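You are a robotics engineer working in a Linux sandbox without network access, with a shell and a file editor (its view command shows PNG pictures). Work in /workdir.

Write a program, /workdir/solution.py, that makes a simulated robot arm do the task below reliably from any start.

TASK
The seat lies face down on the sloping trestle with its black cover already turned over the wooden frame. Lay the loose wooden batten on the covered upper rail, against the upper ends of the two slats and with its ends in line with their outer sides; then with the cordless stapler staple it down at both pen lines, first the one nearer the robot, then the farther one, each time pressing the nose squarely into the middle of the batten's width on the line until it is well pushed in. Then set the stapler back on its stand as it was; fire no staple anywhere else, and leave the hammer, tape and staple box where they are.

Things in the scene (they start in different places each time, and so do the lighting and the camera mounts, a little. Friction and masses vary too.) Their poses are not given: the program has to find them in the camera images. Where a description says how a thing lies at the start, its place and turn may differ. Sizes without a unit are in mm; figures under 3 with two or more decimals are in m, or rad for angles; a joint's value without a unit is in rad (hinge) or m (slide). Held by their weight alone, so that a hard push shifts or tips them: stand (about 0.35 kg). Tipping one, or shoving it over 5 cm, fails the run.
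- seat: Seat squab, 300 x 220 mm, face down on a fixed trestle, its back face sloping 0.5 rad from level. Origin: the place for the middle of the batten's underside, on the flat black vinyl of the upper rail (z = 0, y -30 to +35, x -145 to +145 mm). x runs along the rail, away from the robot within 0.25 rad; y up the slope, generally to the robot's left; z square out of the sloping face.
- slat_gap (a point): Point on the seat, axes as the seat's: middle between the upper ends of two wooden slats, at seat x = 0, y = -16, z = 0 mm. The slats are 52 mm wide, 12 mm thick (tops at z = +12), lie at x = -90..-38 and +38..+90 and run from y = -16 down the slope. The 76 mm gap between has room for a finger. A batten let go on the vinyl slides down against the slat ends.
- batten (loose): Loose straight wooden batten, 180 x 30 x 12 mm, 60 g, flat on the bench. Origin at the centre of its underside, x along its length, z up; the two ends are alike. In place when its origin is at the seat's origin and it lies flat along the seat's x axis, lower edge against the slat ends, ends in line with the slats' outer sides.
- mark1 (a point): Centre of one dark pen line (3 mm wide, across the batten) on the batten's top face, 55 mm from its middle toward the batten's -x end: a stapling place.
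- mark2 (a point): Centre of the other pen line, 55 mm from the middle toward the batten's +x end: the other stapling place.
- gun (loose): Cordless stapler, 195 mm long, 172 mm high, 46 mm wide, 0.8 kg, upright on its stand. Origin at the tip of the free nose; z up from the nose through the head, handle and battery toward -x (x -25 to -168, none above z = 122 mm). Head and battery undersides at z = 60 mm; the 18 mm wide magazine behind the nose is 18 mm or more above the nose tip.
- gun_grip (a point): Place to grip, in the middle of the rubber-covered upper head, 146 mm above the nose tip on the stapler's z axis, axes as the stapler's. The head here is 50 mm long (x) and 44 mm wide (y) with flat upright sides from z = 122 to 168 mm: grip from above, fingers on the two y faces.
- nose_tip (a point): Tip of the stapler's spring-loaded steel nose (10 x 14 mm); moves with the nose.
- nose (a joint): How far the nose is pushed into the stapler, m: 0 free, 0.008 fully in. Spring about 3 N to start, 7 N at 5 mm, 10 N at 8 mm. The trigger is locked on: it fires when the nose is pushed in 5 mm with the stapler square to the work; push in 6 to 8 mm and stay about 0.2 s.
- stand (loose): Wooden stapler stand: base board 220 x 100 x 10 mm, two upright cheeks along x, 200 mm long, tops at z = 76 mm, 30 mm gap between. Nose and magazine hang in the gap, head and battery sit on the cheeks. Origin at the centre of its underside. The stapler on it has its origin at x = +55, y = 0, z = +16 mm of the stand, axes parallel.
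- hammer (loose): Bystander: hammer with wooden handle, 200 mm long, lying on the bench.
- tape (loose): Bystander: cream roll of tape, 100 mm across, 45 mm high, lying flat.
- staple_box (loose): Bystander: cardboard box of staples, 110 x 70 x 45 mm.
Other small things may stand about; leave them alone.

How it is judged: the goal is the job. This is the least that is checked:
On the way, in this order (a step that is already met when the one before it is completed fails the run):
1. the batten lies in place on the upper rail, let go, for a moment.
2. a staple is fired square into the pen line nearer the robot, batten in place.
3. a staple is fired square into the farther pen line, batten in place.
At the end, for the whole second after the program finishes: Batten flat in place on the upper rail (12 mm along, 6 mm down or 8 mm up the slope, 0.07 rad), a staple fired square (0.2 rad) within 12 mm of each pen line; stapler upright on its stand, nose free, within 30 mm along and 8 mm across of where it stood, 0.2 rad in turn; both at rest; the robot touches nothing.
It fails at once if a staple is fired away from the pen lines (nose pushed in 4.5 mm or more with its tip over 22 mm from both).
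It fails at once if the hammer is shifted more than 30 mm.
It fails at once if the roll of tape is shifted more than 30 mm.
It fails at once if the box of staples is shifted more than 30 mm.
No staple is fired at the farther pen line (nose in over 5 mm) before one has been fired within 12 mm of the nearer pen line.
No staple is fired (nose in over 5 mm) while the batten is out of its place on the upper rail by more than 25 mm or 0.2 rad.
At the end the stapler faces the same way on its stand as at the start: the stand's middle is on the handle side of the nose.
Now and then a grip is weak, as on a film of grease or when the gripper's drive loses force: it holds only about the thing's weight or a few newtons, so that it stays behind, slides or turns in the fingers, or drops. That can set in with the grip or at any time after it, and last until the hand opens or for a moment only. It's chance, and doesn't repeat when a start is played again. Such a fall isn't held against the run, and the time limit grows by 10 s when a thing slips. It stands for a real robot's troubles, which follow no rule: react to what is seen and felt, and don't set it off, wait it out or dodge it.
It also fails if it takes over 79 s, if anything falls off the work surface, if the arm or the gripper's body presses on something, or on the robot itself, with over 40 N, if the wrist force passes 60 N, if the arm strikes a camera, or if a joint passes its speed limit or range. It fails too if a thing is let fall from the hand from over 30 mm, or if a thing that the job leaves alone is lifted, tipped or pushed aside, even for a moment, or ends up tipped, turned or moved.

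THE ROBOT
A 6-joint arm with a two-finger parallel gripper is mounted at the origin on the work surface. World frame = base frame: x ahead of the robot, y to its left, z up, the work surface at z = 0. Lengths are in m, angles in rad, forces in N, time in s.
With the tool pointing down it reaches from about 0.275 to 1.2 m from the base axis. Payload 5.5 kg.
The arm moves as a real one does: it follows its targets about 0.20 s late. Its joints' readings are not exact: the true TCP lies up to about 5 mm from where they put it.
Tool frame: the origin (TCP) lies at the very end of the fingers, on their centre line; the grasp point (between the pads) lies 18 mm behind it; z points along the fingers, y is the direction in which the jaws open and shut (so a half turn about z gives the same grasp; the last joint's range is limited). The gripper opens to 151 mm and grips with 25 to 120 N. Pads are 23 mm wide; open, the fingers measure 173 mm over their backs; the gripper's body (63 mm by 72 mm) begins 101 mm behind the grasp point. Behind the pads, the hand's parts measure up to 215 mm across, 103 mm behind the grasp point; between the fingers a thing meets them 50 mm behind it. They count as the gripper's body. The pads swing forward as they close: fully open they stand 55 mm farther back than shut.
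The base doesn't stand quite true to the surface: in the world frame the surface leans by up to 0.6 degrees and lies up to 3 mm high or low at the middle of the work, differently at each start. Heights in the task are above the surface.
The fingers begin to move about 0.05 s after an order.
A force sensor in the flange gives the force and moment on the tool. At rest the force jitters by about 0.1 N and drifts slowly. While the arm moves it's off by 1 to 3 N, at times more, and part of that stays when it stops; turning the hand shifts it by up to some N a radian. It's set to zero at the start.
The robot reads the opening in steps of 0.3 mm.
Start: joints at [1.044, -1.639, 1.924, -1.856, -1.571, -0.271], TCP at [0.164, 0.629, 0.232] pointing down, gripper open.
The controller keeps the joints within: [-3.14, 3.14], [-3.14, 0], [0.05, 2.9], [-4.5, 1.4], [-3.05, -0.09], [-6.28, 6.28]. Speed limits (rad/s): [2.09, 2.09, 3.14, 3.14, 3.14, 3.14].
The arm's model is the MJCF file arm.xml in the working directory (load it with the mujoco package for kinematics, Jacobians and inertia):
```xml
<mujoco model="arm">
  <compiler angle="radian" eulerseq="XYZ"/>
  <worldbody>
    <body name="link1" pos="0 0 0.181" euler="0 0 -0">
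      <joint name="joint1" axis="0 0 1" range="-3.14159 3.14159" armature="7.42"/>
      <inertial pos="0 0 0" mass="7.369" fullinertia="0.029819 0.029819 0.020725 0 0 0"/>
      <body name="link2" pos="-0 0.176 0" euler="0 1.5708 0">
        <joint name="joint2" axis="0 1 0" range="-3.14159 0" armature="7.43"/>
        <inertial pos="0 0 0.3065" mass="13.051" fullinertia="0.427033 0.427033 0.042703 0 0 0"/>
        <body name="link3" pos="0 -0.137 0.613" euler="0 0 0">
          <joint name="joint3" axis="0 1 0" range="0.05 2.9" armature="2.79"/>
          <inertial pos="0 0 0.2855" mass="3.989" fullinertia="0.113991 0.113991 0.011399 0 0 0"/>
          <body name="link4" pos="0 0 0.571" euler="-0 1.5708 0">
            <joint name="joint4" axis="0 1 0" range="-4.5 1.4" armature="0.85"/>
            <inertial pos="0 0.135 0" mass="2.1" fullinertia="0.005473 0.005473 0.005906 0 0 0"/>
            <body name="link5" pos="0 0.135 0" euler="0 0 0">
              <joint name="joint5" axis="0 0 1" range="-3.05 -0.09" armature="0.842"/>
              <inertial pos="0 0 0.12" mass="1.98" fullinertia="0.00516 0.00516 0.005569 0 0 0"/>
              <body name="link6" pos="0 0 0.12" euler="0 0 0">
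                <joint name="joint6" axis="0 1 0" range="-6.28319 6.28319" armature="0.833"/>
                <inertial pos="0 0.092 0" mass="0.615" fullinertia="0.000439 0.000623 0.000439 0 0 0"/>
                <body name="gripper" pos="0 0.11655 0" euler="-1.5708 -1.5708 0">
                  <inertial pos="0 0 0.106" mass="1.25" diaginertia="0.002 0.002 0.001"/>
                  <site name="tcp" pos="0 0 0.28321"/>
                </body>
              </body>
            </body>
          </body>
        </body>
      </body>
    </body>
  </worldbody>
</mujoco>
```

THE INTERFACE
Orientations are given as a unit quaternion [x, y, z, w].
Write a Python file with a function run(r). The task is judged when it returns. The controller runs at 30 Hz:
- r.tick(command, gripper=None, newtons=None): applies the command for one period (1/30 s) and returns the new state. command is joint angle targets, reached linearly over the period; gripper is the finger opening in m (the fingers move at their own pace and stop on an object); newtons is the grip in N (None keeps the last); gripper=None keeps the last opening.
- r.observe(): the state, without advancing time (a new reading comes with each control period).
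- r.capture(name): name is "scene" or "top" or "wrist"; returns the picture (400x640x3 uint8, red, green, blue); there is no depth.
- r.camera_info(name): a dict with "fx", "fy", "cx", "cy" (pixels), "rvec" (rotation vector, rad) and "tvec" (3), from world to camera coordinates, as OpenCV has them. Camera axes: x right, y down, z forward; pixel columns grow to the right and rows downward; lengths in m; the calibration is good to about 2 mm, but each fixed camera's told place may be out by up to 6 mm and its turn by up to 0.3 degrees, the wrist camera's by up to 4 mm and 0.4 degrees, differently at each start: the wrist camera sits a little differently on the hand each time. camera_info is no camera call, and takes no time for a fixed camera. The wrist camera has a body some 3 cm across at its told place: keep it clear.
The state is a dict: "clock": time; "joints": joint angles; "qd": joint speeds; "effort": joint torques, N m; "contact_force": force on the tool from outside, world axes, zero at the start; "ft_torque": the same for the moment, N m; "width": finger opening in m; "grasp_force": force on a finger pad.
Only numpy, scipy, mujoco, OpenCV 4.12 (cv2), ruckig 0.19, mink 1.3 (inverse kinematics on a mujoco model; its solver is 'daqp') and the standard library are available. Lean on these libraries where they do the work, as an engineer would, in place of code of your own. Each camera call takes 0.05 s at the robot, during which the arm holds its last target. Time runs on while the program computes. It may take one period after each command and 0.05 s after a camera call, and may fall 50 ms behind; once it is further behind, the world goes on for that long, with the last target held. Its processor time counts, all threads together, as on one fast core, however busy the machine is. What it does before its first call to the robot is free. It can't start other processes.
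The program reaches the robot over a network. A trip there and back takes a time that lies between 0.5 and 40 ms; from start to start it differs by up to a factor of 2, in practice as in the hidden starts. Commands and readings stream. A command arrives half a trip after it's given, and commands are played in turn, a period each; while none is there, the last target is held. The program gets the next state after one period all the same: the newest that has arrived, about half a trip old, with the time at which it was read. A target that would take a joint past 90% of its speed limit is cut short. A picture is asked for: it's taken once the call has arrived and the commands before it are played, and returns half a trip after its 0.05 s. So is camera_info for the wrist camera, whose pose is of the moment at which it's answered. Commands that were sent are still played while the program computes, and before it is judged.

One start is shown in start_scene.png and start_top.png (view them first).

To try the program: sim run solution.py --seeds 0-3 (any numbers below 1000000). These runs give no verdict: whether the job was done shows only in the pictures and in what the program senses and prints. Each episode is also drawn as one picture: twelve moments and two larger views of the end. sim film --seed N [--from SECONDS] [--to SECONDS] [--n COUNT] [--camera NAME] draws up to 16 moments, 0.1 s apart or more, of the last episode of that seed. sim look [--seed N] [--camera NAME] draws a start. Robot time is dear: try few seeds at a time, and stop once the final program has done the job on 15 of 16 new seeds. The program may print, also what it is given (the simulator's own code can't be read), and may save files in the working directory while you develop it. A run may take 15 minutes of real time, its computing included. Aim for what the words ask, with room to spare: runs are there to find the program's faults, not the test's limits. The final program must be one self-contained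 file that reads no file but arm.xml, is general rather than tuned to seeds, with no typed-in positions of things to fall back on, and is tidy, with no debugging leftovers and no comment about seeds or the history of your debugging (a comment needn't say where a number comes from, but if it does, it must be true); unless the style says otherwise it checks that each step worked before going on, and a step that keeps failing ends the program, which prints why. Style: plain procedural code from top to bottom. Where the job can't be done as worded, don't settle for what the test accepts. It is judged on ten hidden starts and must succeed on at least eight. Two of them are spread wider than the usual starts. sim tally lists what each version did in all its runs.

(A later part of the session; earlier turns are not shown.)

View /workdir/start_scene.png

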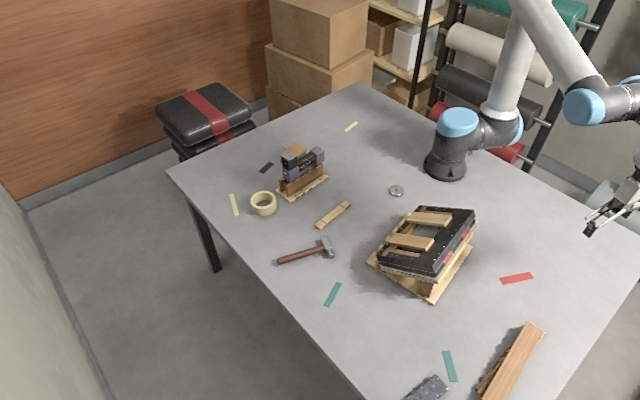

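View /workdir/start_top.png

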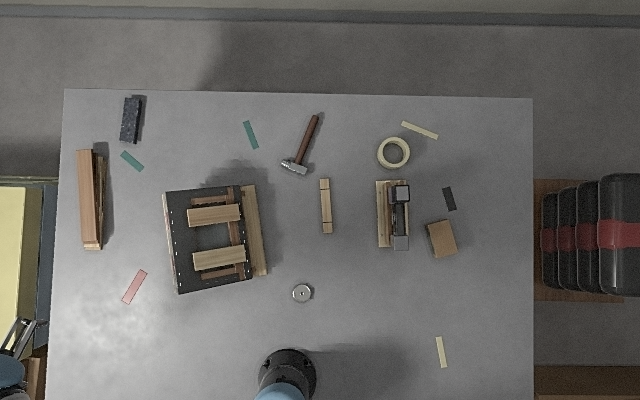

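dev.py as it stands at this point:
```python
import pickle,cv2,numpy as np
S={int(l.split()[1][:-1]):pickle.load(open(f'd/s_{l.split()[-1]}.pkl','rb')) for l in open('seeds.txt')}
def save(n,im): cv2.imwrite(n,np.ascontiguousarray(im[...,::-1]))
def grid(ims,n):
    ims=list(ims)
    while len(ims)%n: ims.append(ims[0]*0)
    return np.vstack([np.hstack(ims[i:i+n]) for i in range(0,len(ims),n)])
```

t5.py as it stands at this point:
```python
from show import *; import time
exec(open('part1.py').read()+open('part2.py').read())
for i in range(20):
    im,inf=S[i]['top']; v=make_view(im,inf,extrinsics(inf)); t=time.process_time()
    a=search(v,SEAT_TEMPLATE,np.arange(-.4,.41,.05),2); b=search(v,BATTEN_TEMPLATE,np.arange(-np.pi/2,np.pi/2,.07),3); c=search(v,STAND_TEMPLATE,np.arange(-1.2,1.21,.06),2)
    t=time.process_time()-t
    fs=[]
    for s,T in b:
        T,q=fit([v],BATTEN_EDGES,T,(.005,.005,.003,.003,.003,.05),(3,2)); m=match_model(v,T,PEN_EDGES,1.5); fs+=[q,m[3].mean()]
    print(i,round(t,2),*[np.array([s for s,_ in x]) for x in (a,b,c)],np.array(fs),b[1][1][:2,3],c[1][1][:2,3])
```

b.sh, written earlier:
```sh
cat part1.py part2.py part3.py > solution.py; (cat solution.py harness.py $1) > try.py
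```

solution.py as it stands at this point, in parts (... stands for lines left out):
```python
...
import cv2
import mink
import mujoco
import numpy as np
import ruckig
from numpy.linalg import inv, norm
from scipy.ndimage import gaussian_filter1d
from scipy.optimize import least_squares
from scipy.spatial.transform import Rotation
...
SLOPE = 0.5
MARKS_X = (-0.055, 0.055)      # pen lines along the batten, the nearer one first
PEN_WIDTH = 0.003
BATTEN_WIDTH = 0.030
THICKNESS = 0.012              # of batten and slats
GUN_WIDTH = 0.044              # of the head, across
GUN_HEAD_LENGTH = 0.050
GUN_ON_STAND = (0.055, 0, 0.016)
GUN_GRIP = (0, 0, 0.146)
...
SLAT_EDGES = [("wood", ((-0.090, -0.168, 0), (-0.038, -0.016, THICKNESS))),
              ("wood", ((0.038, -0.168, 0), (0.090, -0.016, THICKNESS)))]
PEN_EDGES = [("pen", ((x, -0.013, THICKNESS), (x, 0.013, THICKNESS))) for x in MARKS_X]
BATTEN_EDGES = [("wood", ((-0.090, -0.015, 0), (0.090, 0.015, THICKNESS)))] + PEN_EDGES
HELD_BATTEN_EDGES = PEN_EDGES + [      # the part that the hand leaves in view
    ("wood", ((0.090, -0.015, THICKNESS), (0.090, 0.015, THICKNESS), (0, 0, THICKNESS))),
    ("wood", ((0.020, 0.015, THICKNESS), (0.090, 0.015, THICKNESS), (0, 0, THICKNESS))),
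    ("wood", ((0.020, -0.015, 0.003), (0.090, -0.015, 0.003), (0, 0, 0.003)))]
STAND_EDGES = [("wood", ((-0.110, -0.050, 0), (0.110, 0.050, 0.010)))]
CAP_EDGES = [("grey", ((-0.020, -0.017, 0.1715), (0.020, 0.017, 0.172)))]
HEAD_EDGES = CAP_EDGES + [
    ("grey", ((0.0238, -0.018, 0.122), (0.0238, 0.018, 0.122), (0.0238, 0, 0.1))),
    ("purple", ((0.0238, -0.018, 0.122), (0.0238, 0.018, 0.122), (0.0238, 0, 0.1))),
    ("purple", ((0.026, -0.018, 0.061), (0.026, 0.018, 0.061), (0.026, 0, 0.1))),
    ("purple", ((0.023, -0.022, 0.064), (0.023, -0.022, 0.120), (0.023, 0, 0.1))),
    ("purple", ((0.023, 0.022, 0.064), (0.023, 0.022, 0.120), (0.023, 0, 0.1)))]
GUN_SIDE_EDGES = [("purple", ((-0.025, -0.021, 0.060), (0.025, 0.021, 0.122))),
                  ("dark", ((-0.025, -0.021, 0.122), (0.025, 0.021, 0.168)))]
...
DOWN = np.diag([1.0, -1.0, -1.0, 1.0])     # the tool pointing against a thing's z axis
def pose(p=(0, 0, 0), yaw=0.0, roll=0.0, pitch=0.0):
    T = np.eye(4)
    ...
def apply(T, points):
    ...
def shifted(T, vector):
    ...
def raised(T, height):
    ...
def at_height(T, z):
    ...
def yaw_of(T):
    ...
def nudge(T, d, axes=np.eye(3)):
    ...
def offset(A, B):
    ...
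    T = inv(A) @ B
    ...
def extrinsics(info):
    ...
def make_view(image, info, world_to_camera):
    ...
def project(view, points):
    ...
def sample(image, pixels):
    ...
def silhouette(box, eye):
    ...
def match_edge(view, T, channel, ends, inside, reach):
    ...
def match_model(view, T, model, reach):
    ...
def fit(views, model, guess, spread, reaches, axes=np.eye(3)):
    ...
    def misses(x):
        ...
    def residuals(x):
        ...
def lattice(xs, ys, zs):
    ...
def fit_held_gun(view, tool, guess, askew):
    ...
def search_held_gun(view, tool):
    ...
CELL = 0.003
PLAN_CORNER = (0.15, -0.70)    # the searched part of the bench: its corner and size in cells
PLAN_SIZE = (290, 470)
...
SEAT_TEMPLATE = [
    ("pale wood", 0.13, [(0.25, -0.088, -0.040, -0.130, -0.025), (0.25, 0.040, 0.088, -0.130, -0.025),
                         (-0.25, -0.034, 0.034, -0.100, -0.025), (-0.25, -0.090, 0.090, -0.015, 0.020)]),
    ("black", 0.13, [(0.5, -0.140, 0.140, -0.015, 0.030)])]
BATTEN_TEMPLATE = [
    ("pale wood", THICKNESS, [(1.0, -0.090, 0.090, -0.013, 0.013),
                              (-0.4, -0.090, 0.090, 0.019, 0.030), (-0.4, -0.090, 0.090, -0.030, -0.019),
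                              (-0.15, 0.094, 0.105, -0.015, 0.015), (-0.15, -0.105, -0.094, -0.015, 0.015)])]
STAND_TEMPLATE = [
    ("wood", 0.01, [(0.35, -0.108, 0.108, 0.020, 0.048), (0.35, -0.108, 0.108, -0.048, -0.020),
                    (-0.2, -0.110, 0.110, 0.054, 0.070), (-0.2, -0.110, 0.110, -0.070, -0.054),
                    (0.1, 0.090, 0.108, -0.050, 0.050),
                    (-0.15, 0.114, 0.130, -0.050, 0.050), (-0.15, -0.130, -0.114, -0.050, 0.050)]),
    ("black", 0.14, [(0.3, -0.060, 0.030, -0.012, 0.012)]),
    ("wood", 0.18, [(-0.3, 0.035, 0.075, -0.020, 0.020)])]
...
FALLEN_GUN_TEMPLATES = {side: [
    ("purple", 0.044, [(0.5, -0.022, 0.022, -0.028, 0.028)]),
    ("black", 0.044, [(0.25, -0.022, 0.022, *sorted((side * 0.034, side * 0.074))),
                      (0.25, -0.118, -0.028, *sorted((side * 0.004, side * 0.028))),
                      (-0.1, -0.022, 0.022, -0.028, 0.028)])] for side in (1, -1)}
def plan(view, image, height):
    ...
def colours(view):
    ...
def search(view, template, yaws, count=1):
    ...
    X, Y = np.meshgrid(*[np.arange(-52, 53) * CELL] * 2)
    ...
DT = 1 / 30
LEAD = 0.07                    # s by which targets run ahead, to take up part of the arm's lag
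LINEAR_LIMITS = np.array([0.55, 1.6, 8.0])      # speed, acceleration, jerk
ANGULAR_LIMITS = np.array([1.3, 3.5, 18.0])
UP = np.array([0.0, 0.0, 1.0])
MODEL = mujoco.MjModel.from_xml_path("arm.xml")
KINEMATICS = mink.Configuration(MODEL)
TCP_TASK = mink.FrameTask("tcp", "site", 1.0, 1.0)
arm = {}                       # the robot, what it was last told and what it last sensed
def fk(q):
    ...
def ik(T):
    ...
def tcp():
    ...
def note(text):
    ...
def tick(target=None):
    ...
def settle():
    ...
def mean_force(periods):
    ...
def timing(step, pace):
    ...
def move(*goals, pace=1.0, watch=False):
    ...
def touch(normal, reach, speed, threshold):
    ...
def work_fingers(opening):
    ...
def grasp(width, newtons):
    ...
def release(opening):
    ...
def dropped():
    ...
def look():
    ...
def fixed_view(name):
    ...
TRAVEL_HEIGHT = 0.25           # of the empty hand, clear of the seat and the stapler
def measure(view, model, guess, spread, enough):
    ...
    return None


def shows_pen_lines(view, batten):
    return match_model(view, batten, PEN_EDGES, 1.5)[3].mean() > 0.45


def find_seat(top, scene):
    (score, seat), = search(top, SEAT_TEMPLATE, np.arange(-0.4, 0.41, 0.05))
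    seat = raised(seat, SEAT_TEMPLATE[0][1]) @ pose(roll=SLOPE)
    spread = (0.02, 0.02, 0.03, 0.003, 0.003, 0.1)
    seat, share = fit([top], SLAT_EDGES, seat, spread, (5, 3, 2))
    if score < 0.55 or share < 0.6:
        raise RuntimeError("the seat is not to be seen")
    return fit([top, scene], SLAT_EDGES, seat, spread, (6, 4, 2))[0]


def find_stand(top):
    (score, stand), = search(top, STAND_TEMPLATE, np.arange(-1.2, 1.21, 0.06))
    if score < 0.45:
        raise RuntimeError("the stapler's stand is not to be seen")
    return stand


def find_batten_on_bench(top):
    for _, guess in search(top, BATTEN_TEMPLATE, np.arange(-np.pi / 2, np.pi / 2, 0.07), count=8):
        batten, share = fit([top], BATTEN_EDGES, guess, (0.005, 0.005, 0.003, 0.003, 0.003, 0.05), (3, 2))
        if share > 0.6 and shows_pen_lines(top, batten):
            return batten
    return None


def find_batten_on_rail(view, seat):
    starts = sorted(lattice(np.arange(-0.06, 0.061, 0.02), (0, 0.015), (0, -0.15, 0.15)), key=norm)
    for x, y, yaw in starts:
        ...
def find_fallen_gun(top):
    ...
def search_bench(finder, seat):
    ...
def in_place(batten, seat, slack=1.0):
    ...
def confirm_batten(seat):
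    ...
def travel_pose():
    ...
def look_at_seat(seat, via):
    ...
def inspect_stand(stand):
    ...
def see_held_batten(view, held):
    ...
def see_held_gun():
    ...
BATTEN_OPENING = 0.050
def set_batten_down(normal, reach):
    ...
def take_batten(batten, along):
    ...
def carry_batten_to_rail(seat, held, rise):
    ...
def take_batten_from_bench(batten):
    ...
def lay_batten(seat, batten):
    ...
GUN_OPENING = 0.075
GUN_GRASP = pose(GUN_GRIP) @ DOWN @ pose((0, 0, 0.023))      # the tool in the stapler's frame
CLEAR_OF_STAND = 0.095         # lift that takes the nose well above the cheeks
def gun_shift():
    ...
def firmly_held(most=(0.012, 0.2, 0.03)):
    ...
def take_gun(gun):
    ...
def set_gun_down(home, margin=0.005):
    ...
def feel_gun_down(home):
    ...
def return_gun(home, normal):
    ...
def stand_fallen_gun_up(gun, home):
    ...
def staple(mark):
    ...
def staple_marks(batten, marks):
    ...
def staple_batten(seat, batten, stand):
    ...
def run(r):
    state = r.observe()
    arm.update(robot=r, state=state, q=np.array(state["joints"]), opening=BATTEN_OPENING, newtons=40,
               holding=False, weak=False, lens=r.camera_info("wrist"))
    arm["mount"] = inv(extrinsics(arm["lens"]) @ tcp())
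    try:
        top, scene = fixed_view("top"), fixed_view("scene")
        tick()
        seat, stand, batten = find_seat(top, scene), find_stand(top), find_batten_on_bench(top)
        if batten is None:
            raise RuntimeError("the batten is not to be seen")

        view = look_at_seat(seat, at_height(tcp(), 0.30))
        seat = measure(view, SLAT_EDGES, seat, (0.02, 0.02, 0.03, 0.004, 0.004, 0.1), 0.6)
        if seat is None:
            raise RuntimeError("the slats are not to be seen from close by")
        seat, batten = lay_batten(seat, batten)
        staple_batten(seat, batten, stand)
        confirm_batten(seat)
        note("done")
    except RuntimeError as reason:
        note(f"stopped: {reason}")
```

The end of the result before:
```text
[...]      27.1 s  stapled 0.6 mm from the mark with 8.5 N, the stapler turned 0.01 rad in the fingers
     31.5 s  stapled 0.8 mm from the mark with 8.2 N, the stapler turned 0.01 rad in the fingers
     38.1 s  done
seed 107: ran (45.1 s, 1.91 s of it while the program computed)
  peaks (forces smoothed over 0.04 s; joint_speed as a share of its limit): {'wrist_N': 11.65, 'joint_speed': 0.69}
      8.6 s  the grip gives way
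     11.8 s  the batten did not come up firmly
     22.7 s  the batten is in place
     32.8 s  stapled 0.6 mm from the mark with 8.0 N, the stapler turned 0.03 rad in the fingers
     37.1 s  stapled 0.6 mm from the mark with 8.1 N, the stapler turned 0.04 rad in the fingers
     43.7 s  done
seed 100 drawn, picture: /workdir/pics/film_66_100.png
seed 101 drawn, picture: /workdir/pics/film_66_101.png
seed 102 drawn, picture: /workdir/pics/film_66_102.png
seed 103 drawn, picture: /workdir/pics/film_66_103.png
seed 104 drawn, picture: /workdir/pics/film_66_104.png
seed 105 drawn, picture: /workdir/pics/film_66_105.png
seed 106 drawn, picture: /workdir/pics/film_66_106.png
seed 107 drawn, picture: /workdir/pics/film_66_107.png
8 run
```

```bash
cd /workdir; cat > probe.py <<'E'
import pickle
def run(r):
    o={c:(r.capture(c),r.camera_info(c)) for c in ['scene','top']}
    k='%08d'%int(abs(o['top'][1]['tvec'][0])*1e8)
    pickle.dump(o,open(f'd/s_{k}.pkl','wb')); print(k)
E
sim run probe.py --seeds 100,30-69 | grep -E "^seed.*ran|^    [0-9]" | paste - - >> seeds.txt
cat > t5.py <<'E'
from dev import *
np.set_printoptions(suppress=True,precision=2,linewidth=160)
exec(open('solution.py').read())
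out=[]
for i in S:
    im,inf=S[i]['top']; v=make_view(im,inf,extrinsics(inf)); vs=make_view(*S[i]['scene'],extrinsics(S[i]['scene'][1]))
    a=search(v,SEAT_TEMPLATE,np.arange(-.4,.41,.05),2); c=search(v,STAND_TEMPLATE,np.arange(-1.2,1.21,.06),2); b=search(v,BATTEN_TEMPLATE,np.arange(-np.pi/2,np.pi/2,.07),8)
    B=find_batten_on_bench(v)
    try: T=find_seat(v,vs); z=T[2,3]
    except RuntimeError: z=-1
    rank=None if B is None else int(np.argmin([norm(p[:2,3]-B[:2,3]) for _,p in b]))
    print(i,np.array([s for s,_ in a]),round(z,3),np.array([s for s,_ in c]),np.round(c[0][1][:2,3],2),round(yaw_of(c[0][1]),2),rank,round(b[rank or 0][0],2),np.median(plan(v,v['rgb'],0).reshape(-1,3),axis=0))
    out.append((min(a[0][0]-a[1][0],2*(c[0][0]-c[1][0]),b[rank or 0][0]-.5),i))
o=[]
for _,i in sorted(out)[:9]:
    im=S[i]['top'][0][70:350,80:540].copy(); cv2.putText(im,str(i),(5,20),0,.7,(255,255,0),2); o.append(im)
save('m.png',grid(o,3))
E
python t5.py
```

View /workdir/m.png

```text
0 [0.84 0.51] 0.188 [0.67 0.5 ] [ 0.5  -0.32] -0.24 0 0.87 [135.19 138.12 134.03]
1 [0.82 0.51] 0.161 [0.7  0.45] [ 0.48 -0.34] 0.0 0 0.89 [135.48 134.6  131.72]
2 [0.9  0.54] 0.171 [0.81 0.46] [ 0.48 -0.2 ] -0.18 0 0.91 [117.15 117.61 116.17]
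3 [0.97 0.55] 0.162 [0.71 0.47] [ 0.54 -0.4 ] -0.06 0 0.91 [132.53 134.27 134.08]
4 [0.96 0.56] 0.172 [0.7 0.5] [ 0.49 -0.37] -0.06 0 0.9 [127.5  129.88 127.11]
5 [0.95 0.56] 0.173 [0.72 0.5 ] [ 0.44 -0.36] -0.12 0 0.89 [118.81 120.04 118.87]
6 [0.86 0.51] 0.168 [0.64 0.5 ] [ 0.46 -0.23] -0.18 0 0.79 [118.43 118.9  113.39]
7 [0.94 0.56] 0.172 [0.69 0.51] [ 0.57 -0.34] -0.12 0 0.9 [132.44 131.85 133.11]
8 [0.91 0.54] 0.17 [0.75 0.46] [ 0.35 -0.35] 0.18 0 0.91 [121.39 124.27 122.  ]
9 [0.93 0.55] 0.171 [0.74 0.49] [ 0.38 -0.24] -0.18 0 0.87 [133.45 132.12 127.03]
10 [0.96 0.54] 0.163 [0.7  0.44] [ 0.34 -0.39] -0.12 0 0.91 [120.25 120.47 119.87]
11 [0.94 0.54] 0.164 [0.71 0.46] [ 0.46 -0.41] -0.06 0 0.9 [136.55 138.93 132.08]
12 [0.97 0.55] 0.161 [0.72 0.5 ] [ 0.55 -0.37] -0.06 0 0.91 [130.8  134.5  131.69]
13 [0.89 0.53] 0.175 [0.74 0.42] [ 0.46 -0.37] 0.06 0 0.92 [121.29 125.19 123.3 ]
14 [0.9  0.54] 0.161 [0.74 0.49] [ 0.35 -0.26] -0.18 0 0.84 [121.3  120.28 117.03]
15 [0.82 0.5 ] 0.165 [0.69 0.49] [ 0.39 -0.34] 0.12 0 0.78 [133.38 135.11 128.5 ]
16 [0.95 0.56] 0.156 [0.91 0.51] [ 0.49 -0.21] 0.06 0 0.9 [130.48 134.29 128.77]
17 [0.76 0.45] 0.169 [0.63 0.4 ] [ 0.52 -0.32] 0.0 0 0.89 [126.8  128.35 126.81]
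18 [0.96 0.55] 0.161 [0.75 0.51] [ 0.35 -0.28] 0.06 0 0.84 [124.72 127.26 123.18]
19 [0.76 0.48] 0.176 [0.74 0.45] [ 0.47 -0.27] -0.06 0 0.87 [117.59 119.82 117.75]
100 [0.5  0.35] -1 [0.76 0.47] [ 0.39 -0.23] -0.12 0 0.85 [139.05 137.28 134.75]
30 [0.87 0.53] 0.155 [0.72 0.47] [ 0.41 -0.38] 0.0 0 0.9 [127.71 129.22 124.8 ]
31 [0.96 0.54] 0.181 [0.74 0.5 ] [ 0.54 -0.29] 0.18 0 0.91 [127.44 126.44 127.06]
32 [0.96 0.56] 0.189 [0.74 0.49] [ 0.48 -0.35] -0.06 0 0.84 [134.06 132.47 132.06]
33 [0.83 0.49] 0.168 [0.7  0.47] [ 0.49 -0.24] -0.18 0 0.84 [131.79 133.51 129.48]
34 [0.67 0.41] 0.172 [0.77 0.42] [ 0.35 -0.25] 0.06 0 0.84 [127.12 124.57 122.57]
35 [0.88 0.52] 0.174 [0.68 0.46] [ 0.45 -0.37] -0.18 0 0.87 [126.84 130.   126.67]
36 [0.93 0.54] 0.164 [0.71 0.48] [ 0.47 -0.37] -0.06 0 0.89 [118.53 121.62 120.27]
37 [0.91 0.52] 0.166 [0.72 0.5 ] [ 0.53 -0.35] 0.06 0 0.84 [123.91 124.72 122.15]
38 [0.94 0.53] 0.179 [0.68 0.43] [ 0.54 -0.3 ] -0.06 0 0.89 [131.59 133.66 130.98]
39 [0.93 0.53] 0.17 [0.72 0.47] [ 0.6  -0.26] 0.06 0 0.83 [120.19 121.43 116.6 ]
40 [0.85 0.53] 0.153 [0.75 0.51] [ 0.39 -0.26] -0.18 0 0.85 [124.29 126.15 120.8 ]
41 [0.94 0.56] 0.167 [0.68 0.5 ] [ 0.36 -0.32] 0.12 0 0.81 [130.88 129.09 128.04]
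42 [0.91 0.54] 0.174 [0.74 0.41] [ 0.41 -0.36] 0.12 0 0.91 [127.25 126.15 124.85]
43 [0.94 0.52] 0.165 [0.73 0.44] [ 0.36 -0.29] 0.12 0 0.9 [114.95 117.12 113.02]
44 [0.96 0.56] 0.156 [0.72 0.47] [ 0.53 -0.32] -0.06 0 0.87 [129.51 130.96 127.13]
45 [0.95 0.54] 0.183 [0.64 0.51] [ 0.47 -0.37] 0.12 0 0.88 [130.47 131.78 126.87]
46 [0.95 0.53] 0.163 [0.73 0.49] [ 0.38 -0.28] -0.06 0 0.89 [124.19 123.4  122.34]
47 [0.93 0.51] 0.18 [0.81 0.5 ] [ 0.48 -0.17] -0.24 0 0.9 [128.4  127.91 124.9 ]
48 [0.9  0.52] 0.175 [0.65 0.54] [ 0.48 -0.43] -0.24 0 0.83 [126.12 125.93 122.99]
49 [0.94 0.53] 0.17 [0.81 0.46] [ 0.48 -0.23] 0.0 0 0.9 [115.43 116.91 115.78]
50 [0.95 0.53] 0.16 [0.66 0.49] [ 0.46 -0.39] -0.06 0 0.9 [129.78 131.98 128.19]
51 [0.85 0.5 ] 0.178 [0.76 0.41] [ 0.45 -0.41] 0.06 0 0.88 [126.96 125.84 126.3 ]
52 [0.84 0.51] 0.174 [0.79 0.49] [ 0.44 -0.24] -0.06 0 0.89 [140.56 141.69 138.47]
53 [0.92 0.56] 0.156 [0.72 0.51] [ 0.51 -0.3 ] -0.12 0 0.87 [123.5  124.69 120.88]
54 [0.77 0.45] 0.183 [0.66 0.4 ] [ 0.56 -0.38] 0.06 0 0.81 [135.64 136.32 130.3 ]
55 [0.94 0.55] 0.16 [0.75 0.49] [ 0.35 -0.3 ] 0.0 0 0.87 [131.56 132.88 131.14]
56 [0.94 0.52] 0.161 [0.69 0.48] [ 0.52 -0.3 ] 0.0 0 0.88 [132.18 131.62 128.59]
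57 [0.92 0.52] 0.176 [0.69 0.45] [ 0.37 -0.38] -0.06 0 0.87 [119.7 119.5 117.3]
58 [0.88 0.53] 0.173 [0.64 0.47] [ 0.56 -0.29] -0.12 0 0.76 [131.02 130.38 127.68]
59 [0.82 0.52] 0.177 [0.69 0.44] [ 0.36 -0.32] 0.0 0 0.89 [127.96 127.55 127.2 ]
60 [0.84 0.51] 0.17 [0.69 0.41] [ 0.38 -0.41] -0.24 0 0.84 [131.91 136.35 131.76]
61 [0.76 0.47] 0.172 [0.78 0.47] [ 0.36 -0.26] 0.0 0 0.88 [136.13 139.07 136.72]
62 [0.65 0.44] 0.162 [0.65 0.49] [ 0.39 -0.4 ] -0.24 0 0.86 [139.   138.94 135.88]
63 [0.9  0.52] 0.167 [0.59 0.48] [ 0.35 -0.3 ] -0.06 0 0.87 [130.66 130.04 127.3 ]
64 [0.95 0.55] 0.175 [0.76 0.45] [ 0.46 -0.35] -0.06 0 0.9 [134.26 137.31 134.72]
65 [0.92 0.53] 0.168 [0.63 0.55] [ 0.56 -0.32] -0.12 0 0.9 [124.91 124.76 123.31]
66 [0.91 0.52] 0.171 [0.64 0.5 ] [ 0.42 -0.37] -0.06 0 0.79 [136.38 134.73 133.27]
67 [0.85 0.54] 0.182 [0.75 0.42] [ 0.33 -0.31] -0.24 0 0.9 [131.55 130.61 128.68]
68 [0.74 0.45] 0.182 [0.68 0.44] [ 0.59 -0.25] 0.0 0 0.87 [124.96 126.12 123.47]
69 [0.91 0.52] 0.171 [0.73 0.44] [ 0.43 -0.38] 0.06 0 0.86 [116.75 117.84 115.73]
```

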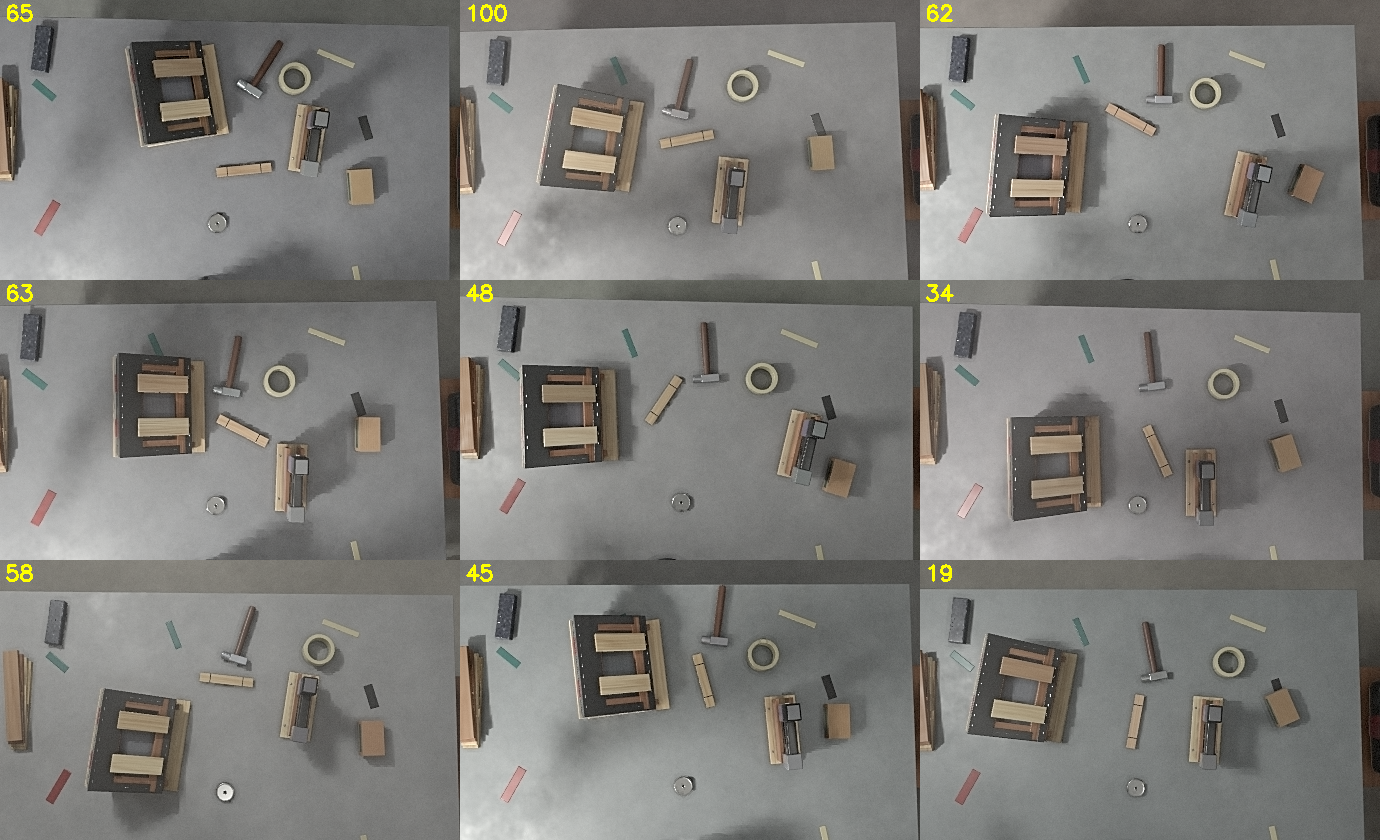

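```bash
cd /workdir; python - <<'E'
s=open('part3.py').read()
a=s.index("def find_seat"); b=s.index("def find_batten_on_bench")
s=s[:a]+'''def find_seat(top, scene):
    spread = (0.02, 0.02, 0.03, 0.003, 0.003, 0.1)
    for _, place in search(top, SEAT_TEMPLATE, np.arange(-0.4, 0.41, 0.05), count=6):
        guess = raised(place, SEAT_TEMPLATE[0][1]) @ pose(roll=SLOPE)
        seat, share = fit([top], SLAT_EDGES, guess, spread, (5, 3, 2))
        if share > 0.8:
            return fit([top, scene], SLAT_EDGES, seat, spread, (6, 4, 2))[0]
    raise RuntimeError("the seat is not to be seen")


def find_stand(top, seat):
    candidates = []
    for score, place in search(top, STAND_TEMPLATE, np.arange(-1.2, 1.21, 0.06), count=10):
        if norm(place[:2, 3] - apply(seat, (0, -0.07, 0))[:2]) > 0.25:
            stand, share = fit([top], STAND_EDGES, place, (0.005, 0.005, 0.001, 0.001, 0.001, 0.04), (3, 2))
            candidates.append((score + 0.5 * share, stand))
    score, stand = max(candidates, key=lambda candidate: candidate[0], default=(0, None))
    if score < 0.55:
        raise RuntimeError("the stapler's stand is not to be seen")
    return stand


'''+s[b:]
s=s.replace('''        seat, stand, batten = find_seat(top, scene), find_stand(top), find_batten_on_bench(top)
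''','''        seat = find_seat(top, scene)
        stand, batten = find_stand(top, seat), find_batten_on_bench(top)
''')
open('part3.py','w').write(s)
E
sh b.sh; cat > t5.py <<'E'
from dev import *
np.set_printoptions(suppress=True,precision=2,linewidth=160)
exec(open('solution.py').read().replace("    score, stand = max(cand","    global CA; CA=sorted(candidates,key=lambda c:-c[0])\n    score, stand = max(cand"))
rows=[];o=[]
for i in S:
    im,inf=S[i]['top']; v=make_view(im,inf,extrinsics(inf)); vs=make_view(*S[i]['scene'],extrinsics(S[i]['scene'][1]))
    T=find_seat(v,vs); G=find_stand(v,T); B=find_batten_on_bench(v)
    sh=[fit([v],SLAT_EDGES,raised(p,.13)@pose(roll=SLOPE),(0.02, 0.02, 0.03, 0.003, 0.003, 0.1),(5,3,2)) for _,p in search(v,SEAT_TEMPLATE,np.arange(-.4,.41,.05),4)]
    false=max([q for X,q in sh if norm(X[:2,3]-T[:2,3])>.04],default=0)
    other=[c for c in CA if norm(c[1][:2,3]-G[:2,3])>.12]
    rel=inv(G@pose(GUN_ON_STAND))@B; clear=np.hypot(max(abs(rel[0,3]+.07)-.097,0),rel[1,3])
    rows.append((i,sh[0][1],false,CA[0][0],other[0][0] if other else 0,T[2,3],norm(G[:2,3]-apply(T,(0,-.07,0))[:2]),clear,norm(G[:2,3]-search(v,STAND_TEMPLATE,np.arange(-1.2,1.21,.06))[0][1][:2,3])))
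R=np.array(rows); print('seed, seat share, false seat share, stand score, runner-up, seat z, stand-seat, batten-gun, shift'); np.set_printoptions(precision=3); print(R.min(0)); print(R.max(0)); print((R[:,3]-R[:,4]).min())
E
python t5.py
```

```text
seed, seat share, false seat share, stand score, runner-up, seat z, stand-seat, batten-gun, shift
[0.    0.978 0.    0.939 0.473 0.153 0.382 0.112 0.   ]
[100.      1.      0.682   1.335   0.666   0.189   0.739   0.471   0.006]
0.2889721563884191
```

```bash
cd /workdir; sim run solution.py --seeds 200-207 | tee r2.txt | grep -v "printed"
```

```text
seed 200: ran (37.75 s, 2.05 s of it while the program computed)
  peaks (forces smoothed over 0.04 s; joint_speed as a share of its limit): {'wrist_N': 14.0, 'joint_speed': 0.62}
     15.8 s  the batten is in place
     25.8 s  stapled 0.6 mm from the mark with 8.4 N, the stapler turned 0.01 rad in the fingers
     30.3 s  stapled 0.7 mm from the mark with 7.9 N, the stapler turned 0.01 rad in the fingers
     36.4 s  done
seed 201: ran (39.02 s, 2.02 s of it while the program computed)
  peaks (forces smoothed over 0.04 s; joint_speed as a share of its limit): {'wrist_N': 11.92, 'joint_speed': 0.67}
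     16.2 s  the batten is in place
     26.5 s  stapled 1.1 mm from the mark with 8.4 N, the stapler turned 0.02 rad in the fingers
     30.9 s  stapled 1.2 mm from the mark with 8.0 N, the stapler turned 0.02 rad in the fingers
     37.6 s  done
seed 202: ran (38.49 s, 2.04 s of it while the program computed)
  peaks (forces smoothed over 0.04 s; joint_speed as a share of its limit): {'wrist_N': 14.0, 'joint_speed': 0.79}
     15.9 s  the batten is in place
     26.0 s  stapled 0.8 mm from the mark with 8.8 N, the stapler turned 0.01 rad in the fingers
     30.4 s  stapled 1.1 mm from the mark with 8.3 N, the stapler turned 0.02 rad in the fingers
     37.1 s  done
seed 203: ran (44.53 s, 2.12 s of it while the program computed)
  peaks (forces smoothed over 0.04 s; joint_speed as a share of its limit): {'wrist_N': 15.15, 'joint_speed': 0.57}
     17.0 s  the batten is in place
     20.8 s  the grip gives way
     21.3 s  the stapler did not come up firmly
     31.6 s  stapled 0.8 mm from the mark with 8.5 N, the stapler turned 0.01 rad in the fingers
     36.3 s  stapled 1.7 mm from the mark with 8.7 N, the stapler turned 0.02 rad in the fingers
     43.1 s  done
seed 204: ran (38.28 s, 2.03 s of it while the program computed)
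  peaks (forces smoothed over 0.04 s; joint_speed as a share of its limit): {'wrist_N': 17.6, 'joint_speed': 0.68}
     16.1 s  the batten is in place
     25.9 s  stapled 0.9 mm from the mark with 8.4 N, the stapler turned 0.02 rad in the fingers
     30.5 s  stapled 1.4 mm from the mark with 8.2 N, the stapler turned 0.02 rad in the fingers
     36.9 s  done
seed 205: ran (39.96 s, 1.96 s of it while the program computed)
  peaks (forces smoothed over 0.04 s; joint_speed as a share of its limit): {'wrist_N': 14.21, 'joint_speed': 0.54}
     17.0 s  the batten is in place
     27.4 s  stapled 1.2 mm from the mark with 8.9 N, the stapler turned 0.00 rad in the fingers
     31.9 s  stapled 0.7 mm from the mark with 8.6 N, the stapler turned 0.01 rad in the fingers
     38.6 s  done
seed 206: ran (40.04 s, 2.03 s of it while the program computed)
  peaks (forces smoothed over 0.04 s; joint_speed as a share of its limit): {'wrist_N': 12.16, 'joint_speed': 0.58}
     16.5 s  the batten is in place
     27.1 s  stapled 0.9 mm from the mark with 8.5 N, the stapler turned 0.01 rad in the fingers
     32.0 s  stapled 1.3 mm from the mark with 8.2 N, the stapler turned 0.00 rad in the fingers
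     38.6 s  done
seed 207: ran (40.78 s, 1.94 s of it while the program computed)
  peaks (forces smoothed over 0.04 s; joint_speed as a share of its limit): {'wrist_N': 14.85, 'joint_speed': 0.69}
     17.4 s  the batten is in place
     27.9 s  stapled 1.8 mm from the mark with 8.4 N, the stapler turned 0.02 rad in the fingers
     32.5 s  stapled 2.0 mm from the mark with 7.9 N, the stapler turned 0.02 rad in the fingers
     39.4 s  done
seed 200 drawn, picture: /workdir/pics/film_115_200.png
seed 201 drawn, picture: /workdir/pics/film_115_201.png
seed 202 drawn, picture: /workdir/pics/film_115_202.png
seed 203 drawn, picture: /workdir/pics/film_115_203.png
seed 204 drawn, picture: /workdir/pics/film_115_204.png
seed 205 drawn, picture: /workdir/pics/film_115_205.png
seed 206 drawn, picture: /workdir/pics/film_115_206.png
seed 207 drawn, picture: /workdir/pics/film_115_207.png
8 run
```

```bash
cd /workdir; sim run solution.py --seeds 208-215 | tee r3.txt | grep -v "printed"
```

```text
seed 208: ran (39.68 s, 2.06 s of it while the program computed)
  peaks (forces smoothed over 0.04 s; joint_speed as a share of its limit): {'wrist_N': 11.67, 'joint_speed': 0.63}
     17.5 s  the batten is in place
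     27.3 s  stapled 3.2 mm from the mark with 8.2 N, the stapler turned 0.02 rad in the fingers
     31.8 s  stapled 1.1 mm from the mark with 8.4 N, the stapler turned 0.02 rad in the fingers
     38.3 s  done
seed 209: ran (41.14 s, 2.08 s of it while the program computed)
  peaks (forces smoothed over 0.04 s; joint_speed as a share of its limit): {'wrist_N': 13.76, 'joint_speed': 0.6}
     17.0 s  the batten is in place
     28.1 s  stapled 0.7 mm from the mark with 8.5 N, the stapler turned 0.02 rad in the fingers
     33.0 s  stapled 0.8 mm from the mark with 8.3 N, the stapler turned 0.02 rad in the fingers
     39.7 s  done
seed 210: ran (39.88 s, 2.05 s of it while the program computed)
  peaks (forces smoothed over 0.04 s; joint_speed as a share of its limit): {'wrist_N': 15.55, 'joint_speed': 0.63}
     18.0 s  the batten is in place
     27.7 s  stapled 0.8 mm from the mark with 8.1 N, the stapler turned 0.01 rad in the fingers
     32.2 s  stapled 0.9 mm from the mark with 8.0 N, the stapler turned 0.01 rad in the fingers
     38.5 s  done
seed 211: ran (39.92 s, 2.01 s of it while the program computed)
  peaks (forces smoothed over 0.04 s; joint_speed as a share of its limit): {'wrist_N': 12.32, 'joint_speed': 0.6}
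     15.6 s  the batten is in place
     26.2 s  stapled 1.3 mm from the mark with 8.9 N, the stapler turned 0.01 rad in the fingers
     31.3 s  stapled 0.9 mm from the mark with 8.3 N, the stapler turned 0.02 rad in the fingers
     38.5 s  done
seed 212: ran (40.49 s, 1.97 s of it while the program computed)
  peaks (forces smoothed over 0.04 s; joint_speed as a share of its limit): {'wrist_N': 13.45, 'joint_speed': 0.63}
     17.7 s  the batten is in place
     28.1 s  stapled 0.5 mm from the mark with 8.2 N, the stapler turned 0.01 rad in the fingers
     32.6 s  stapled 0.7 mm from the mark with 8.4 N, the stapler turned 0.01 rad in the fingers
     39.1 s  done
seed 213: ran (39.21 s, 1.93 s of it while the program computed)
  peaks (forces smoothed over 0.04 s; joint_speed as a share of its limit): {'wrist_N': 12.64, 'joint_speed': 0.57}
     17.2 s  the batten is in place
     27.1 s  stapled 0.5 mm from the mark with 8.3 N, the stapler turned 0.00 rad in the fingers
     31.6 s  stapled 0.7 mm from the mark with 8.3 N, the stapler turned 0.01 rad in the fingers
     37.8 s  done
seed 214: ran (39.63 s, 1.99 s of it while the program computed)
  peaks (forces smoothed over 0.04 s; joint_speed as a share of its limit): {'wrist_N': 11.87, 'joint_speed': 0.81}
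     16.7 s  the batten is in place
     26.9 s  stapled 0.4 mm from the mark with 9.1 N, the stapler turned 0.01 rad in the fingers
     31.5 s  stapled 0.7 mm from the mark with 8.2 N, the stapler turned 0.02 rad in the fingers
     38.2 s  done
seed 215: ran (38.98 s, 1.99 s of it while the program computed)
  peaks (forces smoothed over 0.04 s; joint_speed as a share of its limit): {'wrist_N': 11.38, 'joint_speed': 0.67}
     16.7 s  the batten is in place
     26.8 s  stapled 0.5 mm from the mark with 7.8 N, the stapler turned 0.03 rad in the fingers
     31.2 s  stapled 0.7 mm from the mark with 8.2 N, the stapler turned 0.03 rad in the fingers
     37.6 s  done
seed 208 drawn, picture: /workdir/pics/film_123_208.png
seed 209 drawn, picture: /workdir/pics/film_123_209.png
seed 210 drawn, picture: /workdir/pics/film_123_210.png
seed 211 drawn, picture: /workdir/pics/film_123_211.png
seed 212 drawn, picture: /workdir/pics/film_123_212.png
seed 213 drawn, picture: /workdir/pics/film_123_213.png
seed 214 drawn, picture: /workdir/pics/film_123_214.png
seed 215 drawn, picture: /workdir/pics/film_123_215.png
8 run
```

```bash
cd /workdir; python -c "
from dev import *; import glob
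o=[];d=[]
for s in range(200,216):
    im=cv2.imread(glob.glob(f'pics/film_*_{s}.png')[0])[...,::-1]
    o.append(np.hstack([im[735:1000,200:380],im[780:1045,690:1100]]))
    a,b=im[50:200,60:250],im[500:650,960:1150]
    d.append(cv2.resize(np.hstack([a,b]),None,fx=1.3,fy=1.3))
save('m.png',grid(o,4)); save('m2.png',grid(d,4))"; sim tally; cmp solution.py <(cat part1.py part2.py part3.py) && grep -n -i "seed\|debug\|pickle" solution.py
```

View /workdir/m.png

View /workdir/m2.png

```text
versions 1-2: 21 runs
version 3, probe.py: 3 runs, on seeds 0-2; peak wrist force 3 N, highest fall 0 mm, largest shift of a thing to be left alone 0 mm
version 4, try.py: 2 runs, on seeds 0-1; peak wrist force 62 N, highest fall 0 mm, largest shift of a thing to be left alone 0 mm
version 5, try.py: 1 runs, on seeds 0; peak wrist force 31 N, highest fall 0 mm, largest shift of a thing to be left alone 0 mm
version 6, try.py: 8 runs, on seeds 1-8; peak wrist force 21 N, highest fall 20 mm, largest shift of a thing to be left alone 0 mm
version 7, try.py: 2 runs, on seeds 6-7; peak wrist force 3 N, highest fall 0 mm, largest shift of a thing to be left alone 0 mm
version 8, try.py: 3 runs, on seeds 9-11; peak wrist force 26 N, highest fall 0 mm, largest shift of a thing to be left alone 0 mm
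version 9, try.py: 8 runs, on seeds 10,12-18; peak wrist force 48 N, highest fall 62 mm, largest shift of a thing to be left alone 0 mm
version 10, try.py: 6 runs, on seeds 10,16,20-23; peak wrist force 74 N, highest fall 56 mm, largest shift of a thing to be left alone 199 mm
version 11, try.py: 4 runs, on seeds 20-23; peak wrist force 15 N, highest fall 268 mm, largest shift of a thing to be left alone 56 mm
version 12, solution.py: 8 runs, on seeds 100-107; peak wrist force 19 N, highest fall 0 mm, largest shift of a thing to be left alone 0 mm
version 13, probe.py: 41 runs, on seeds 30-69,100; peak wrist force 0 N, highest fall 0 mm, largest shift of a thing to be left alone 0 mm
version 14, solution.py as it stands: 16 runs, on seeds 200-215; peak wrist force 18 N, highest fall 0 mm, largest shift of a thing to be left alone 0 mm
```

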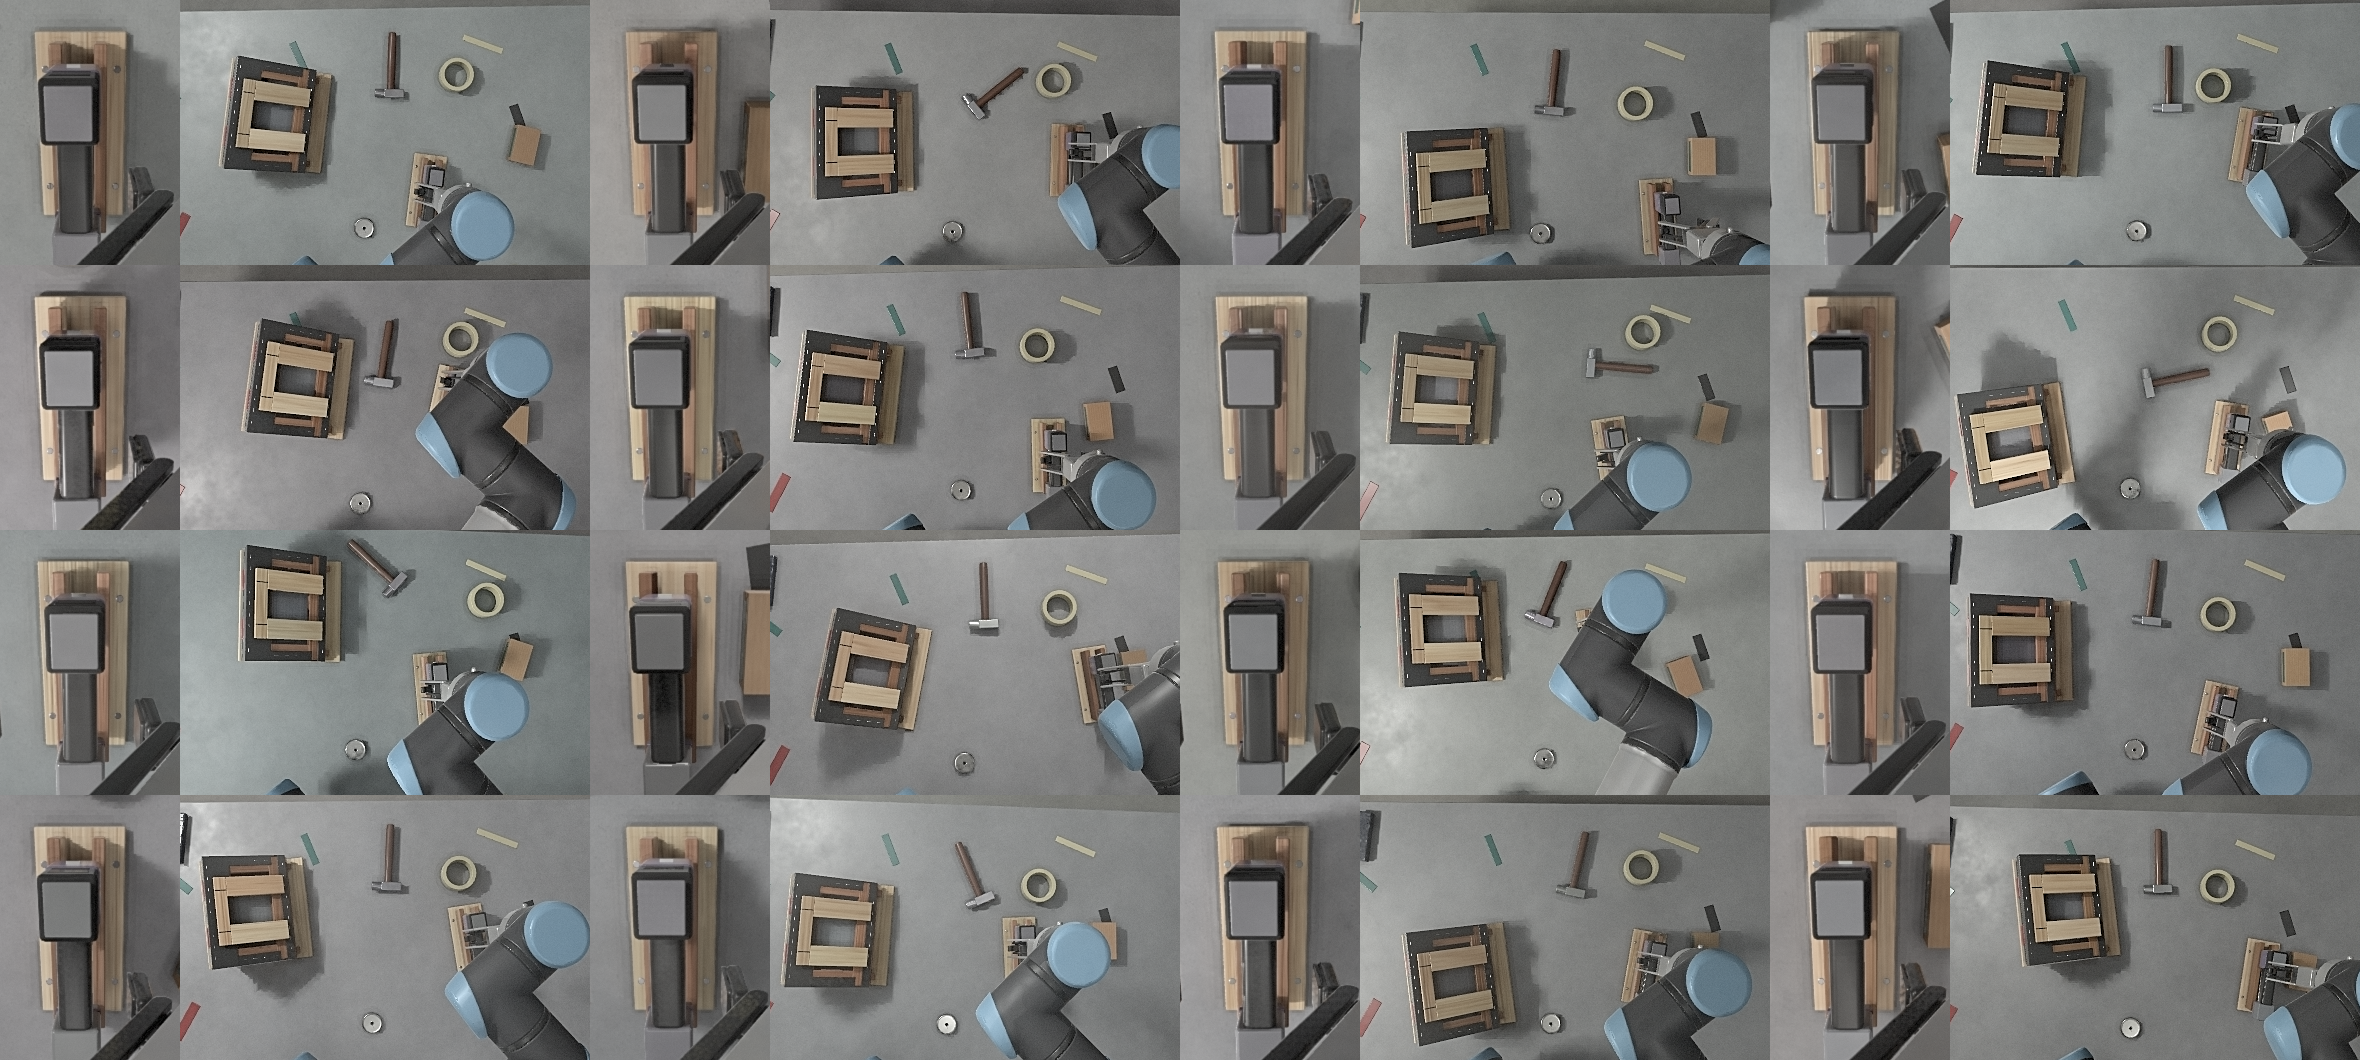

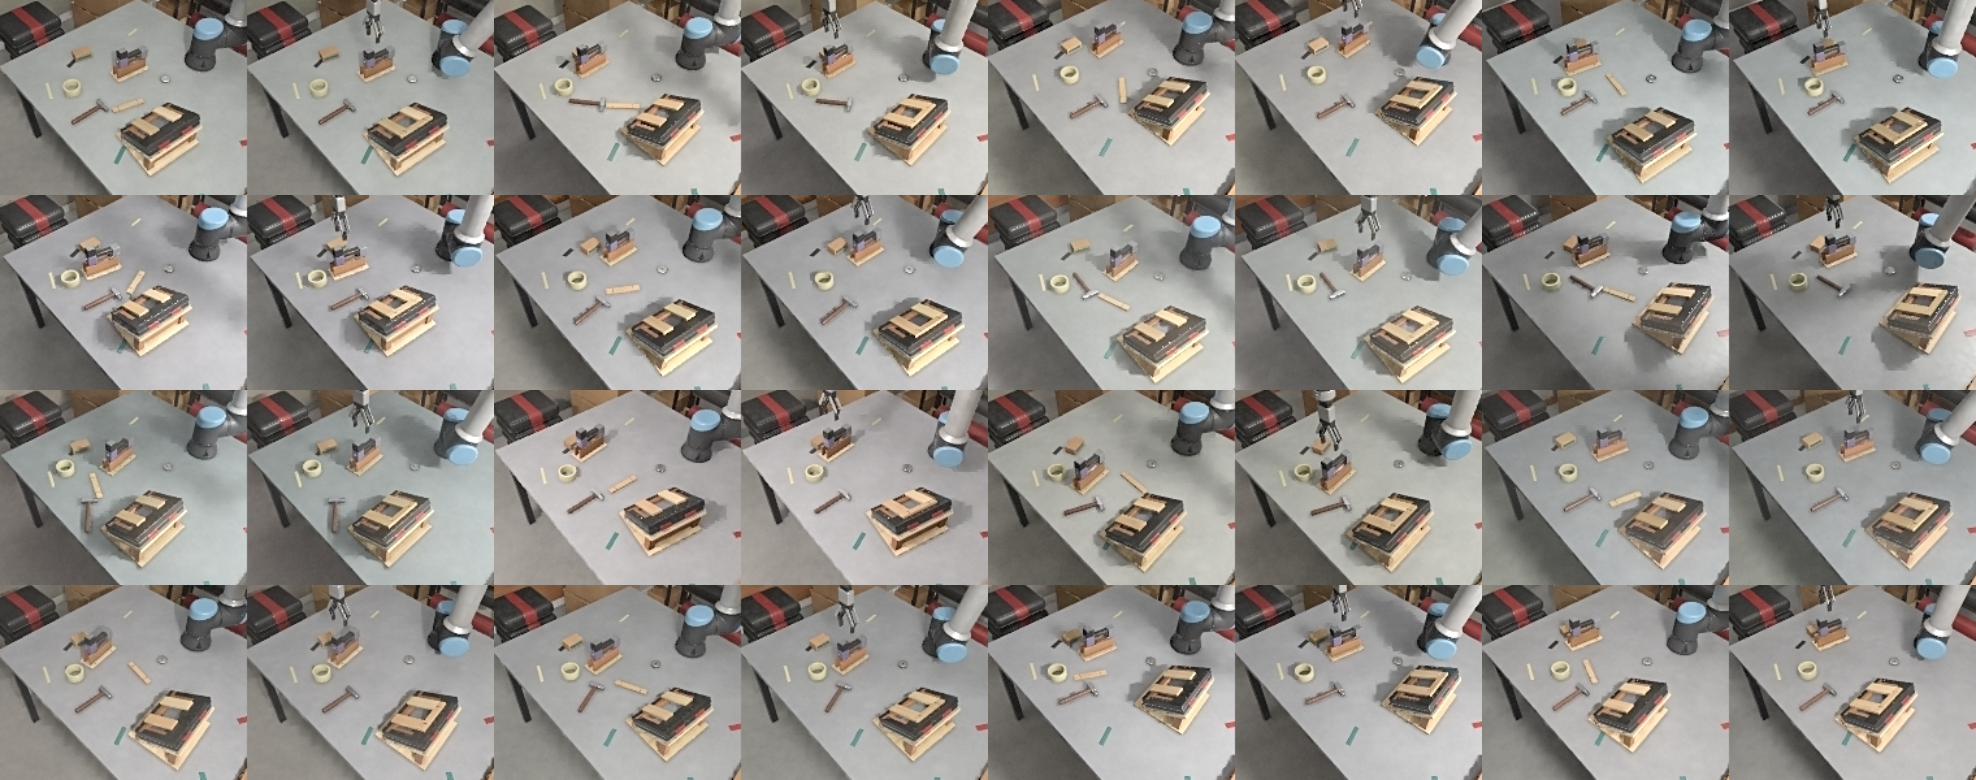

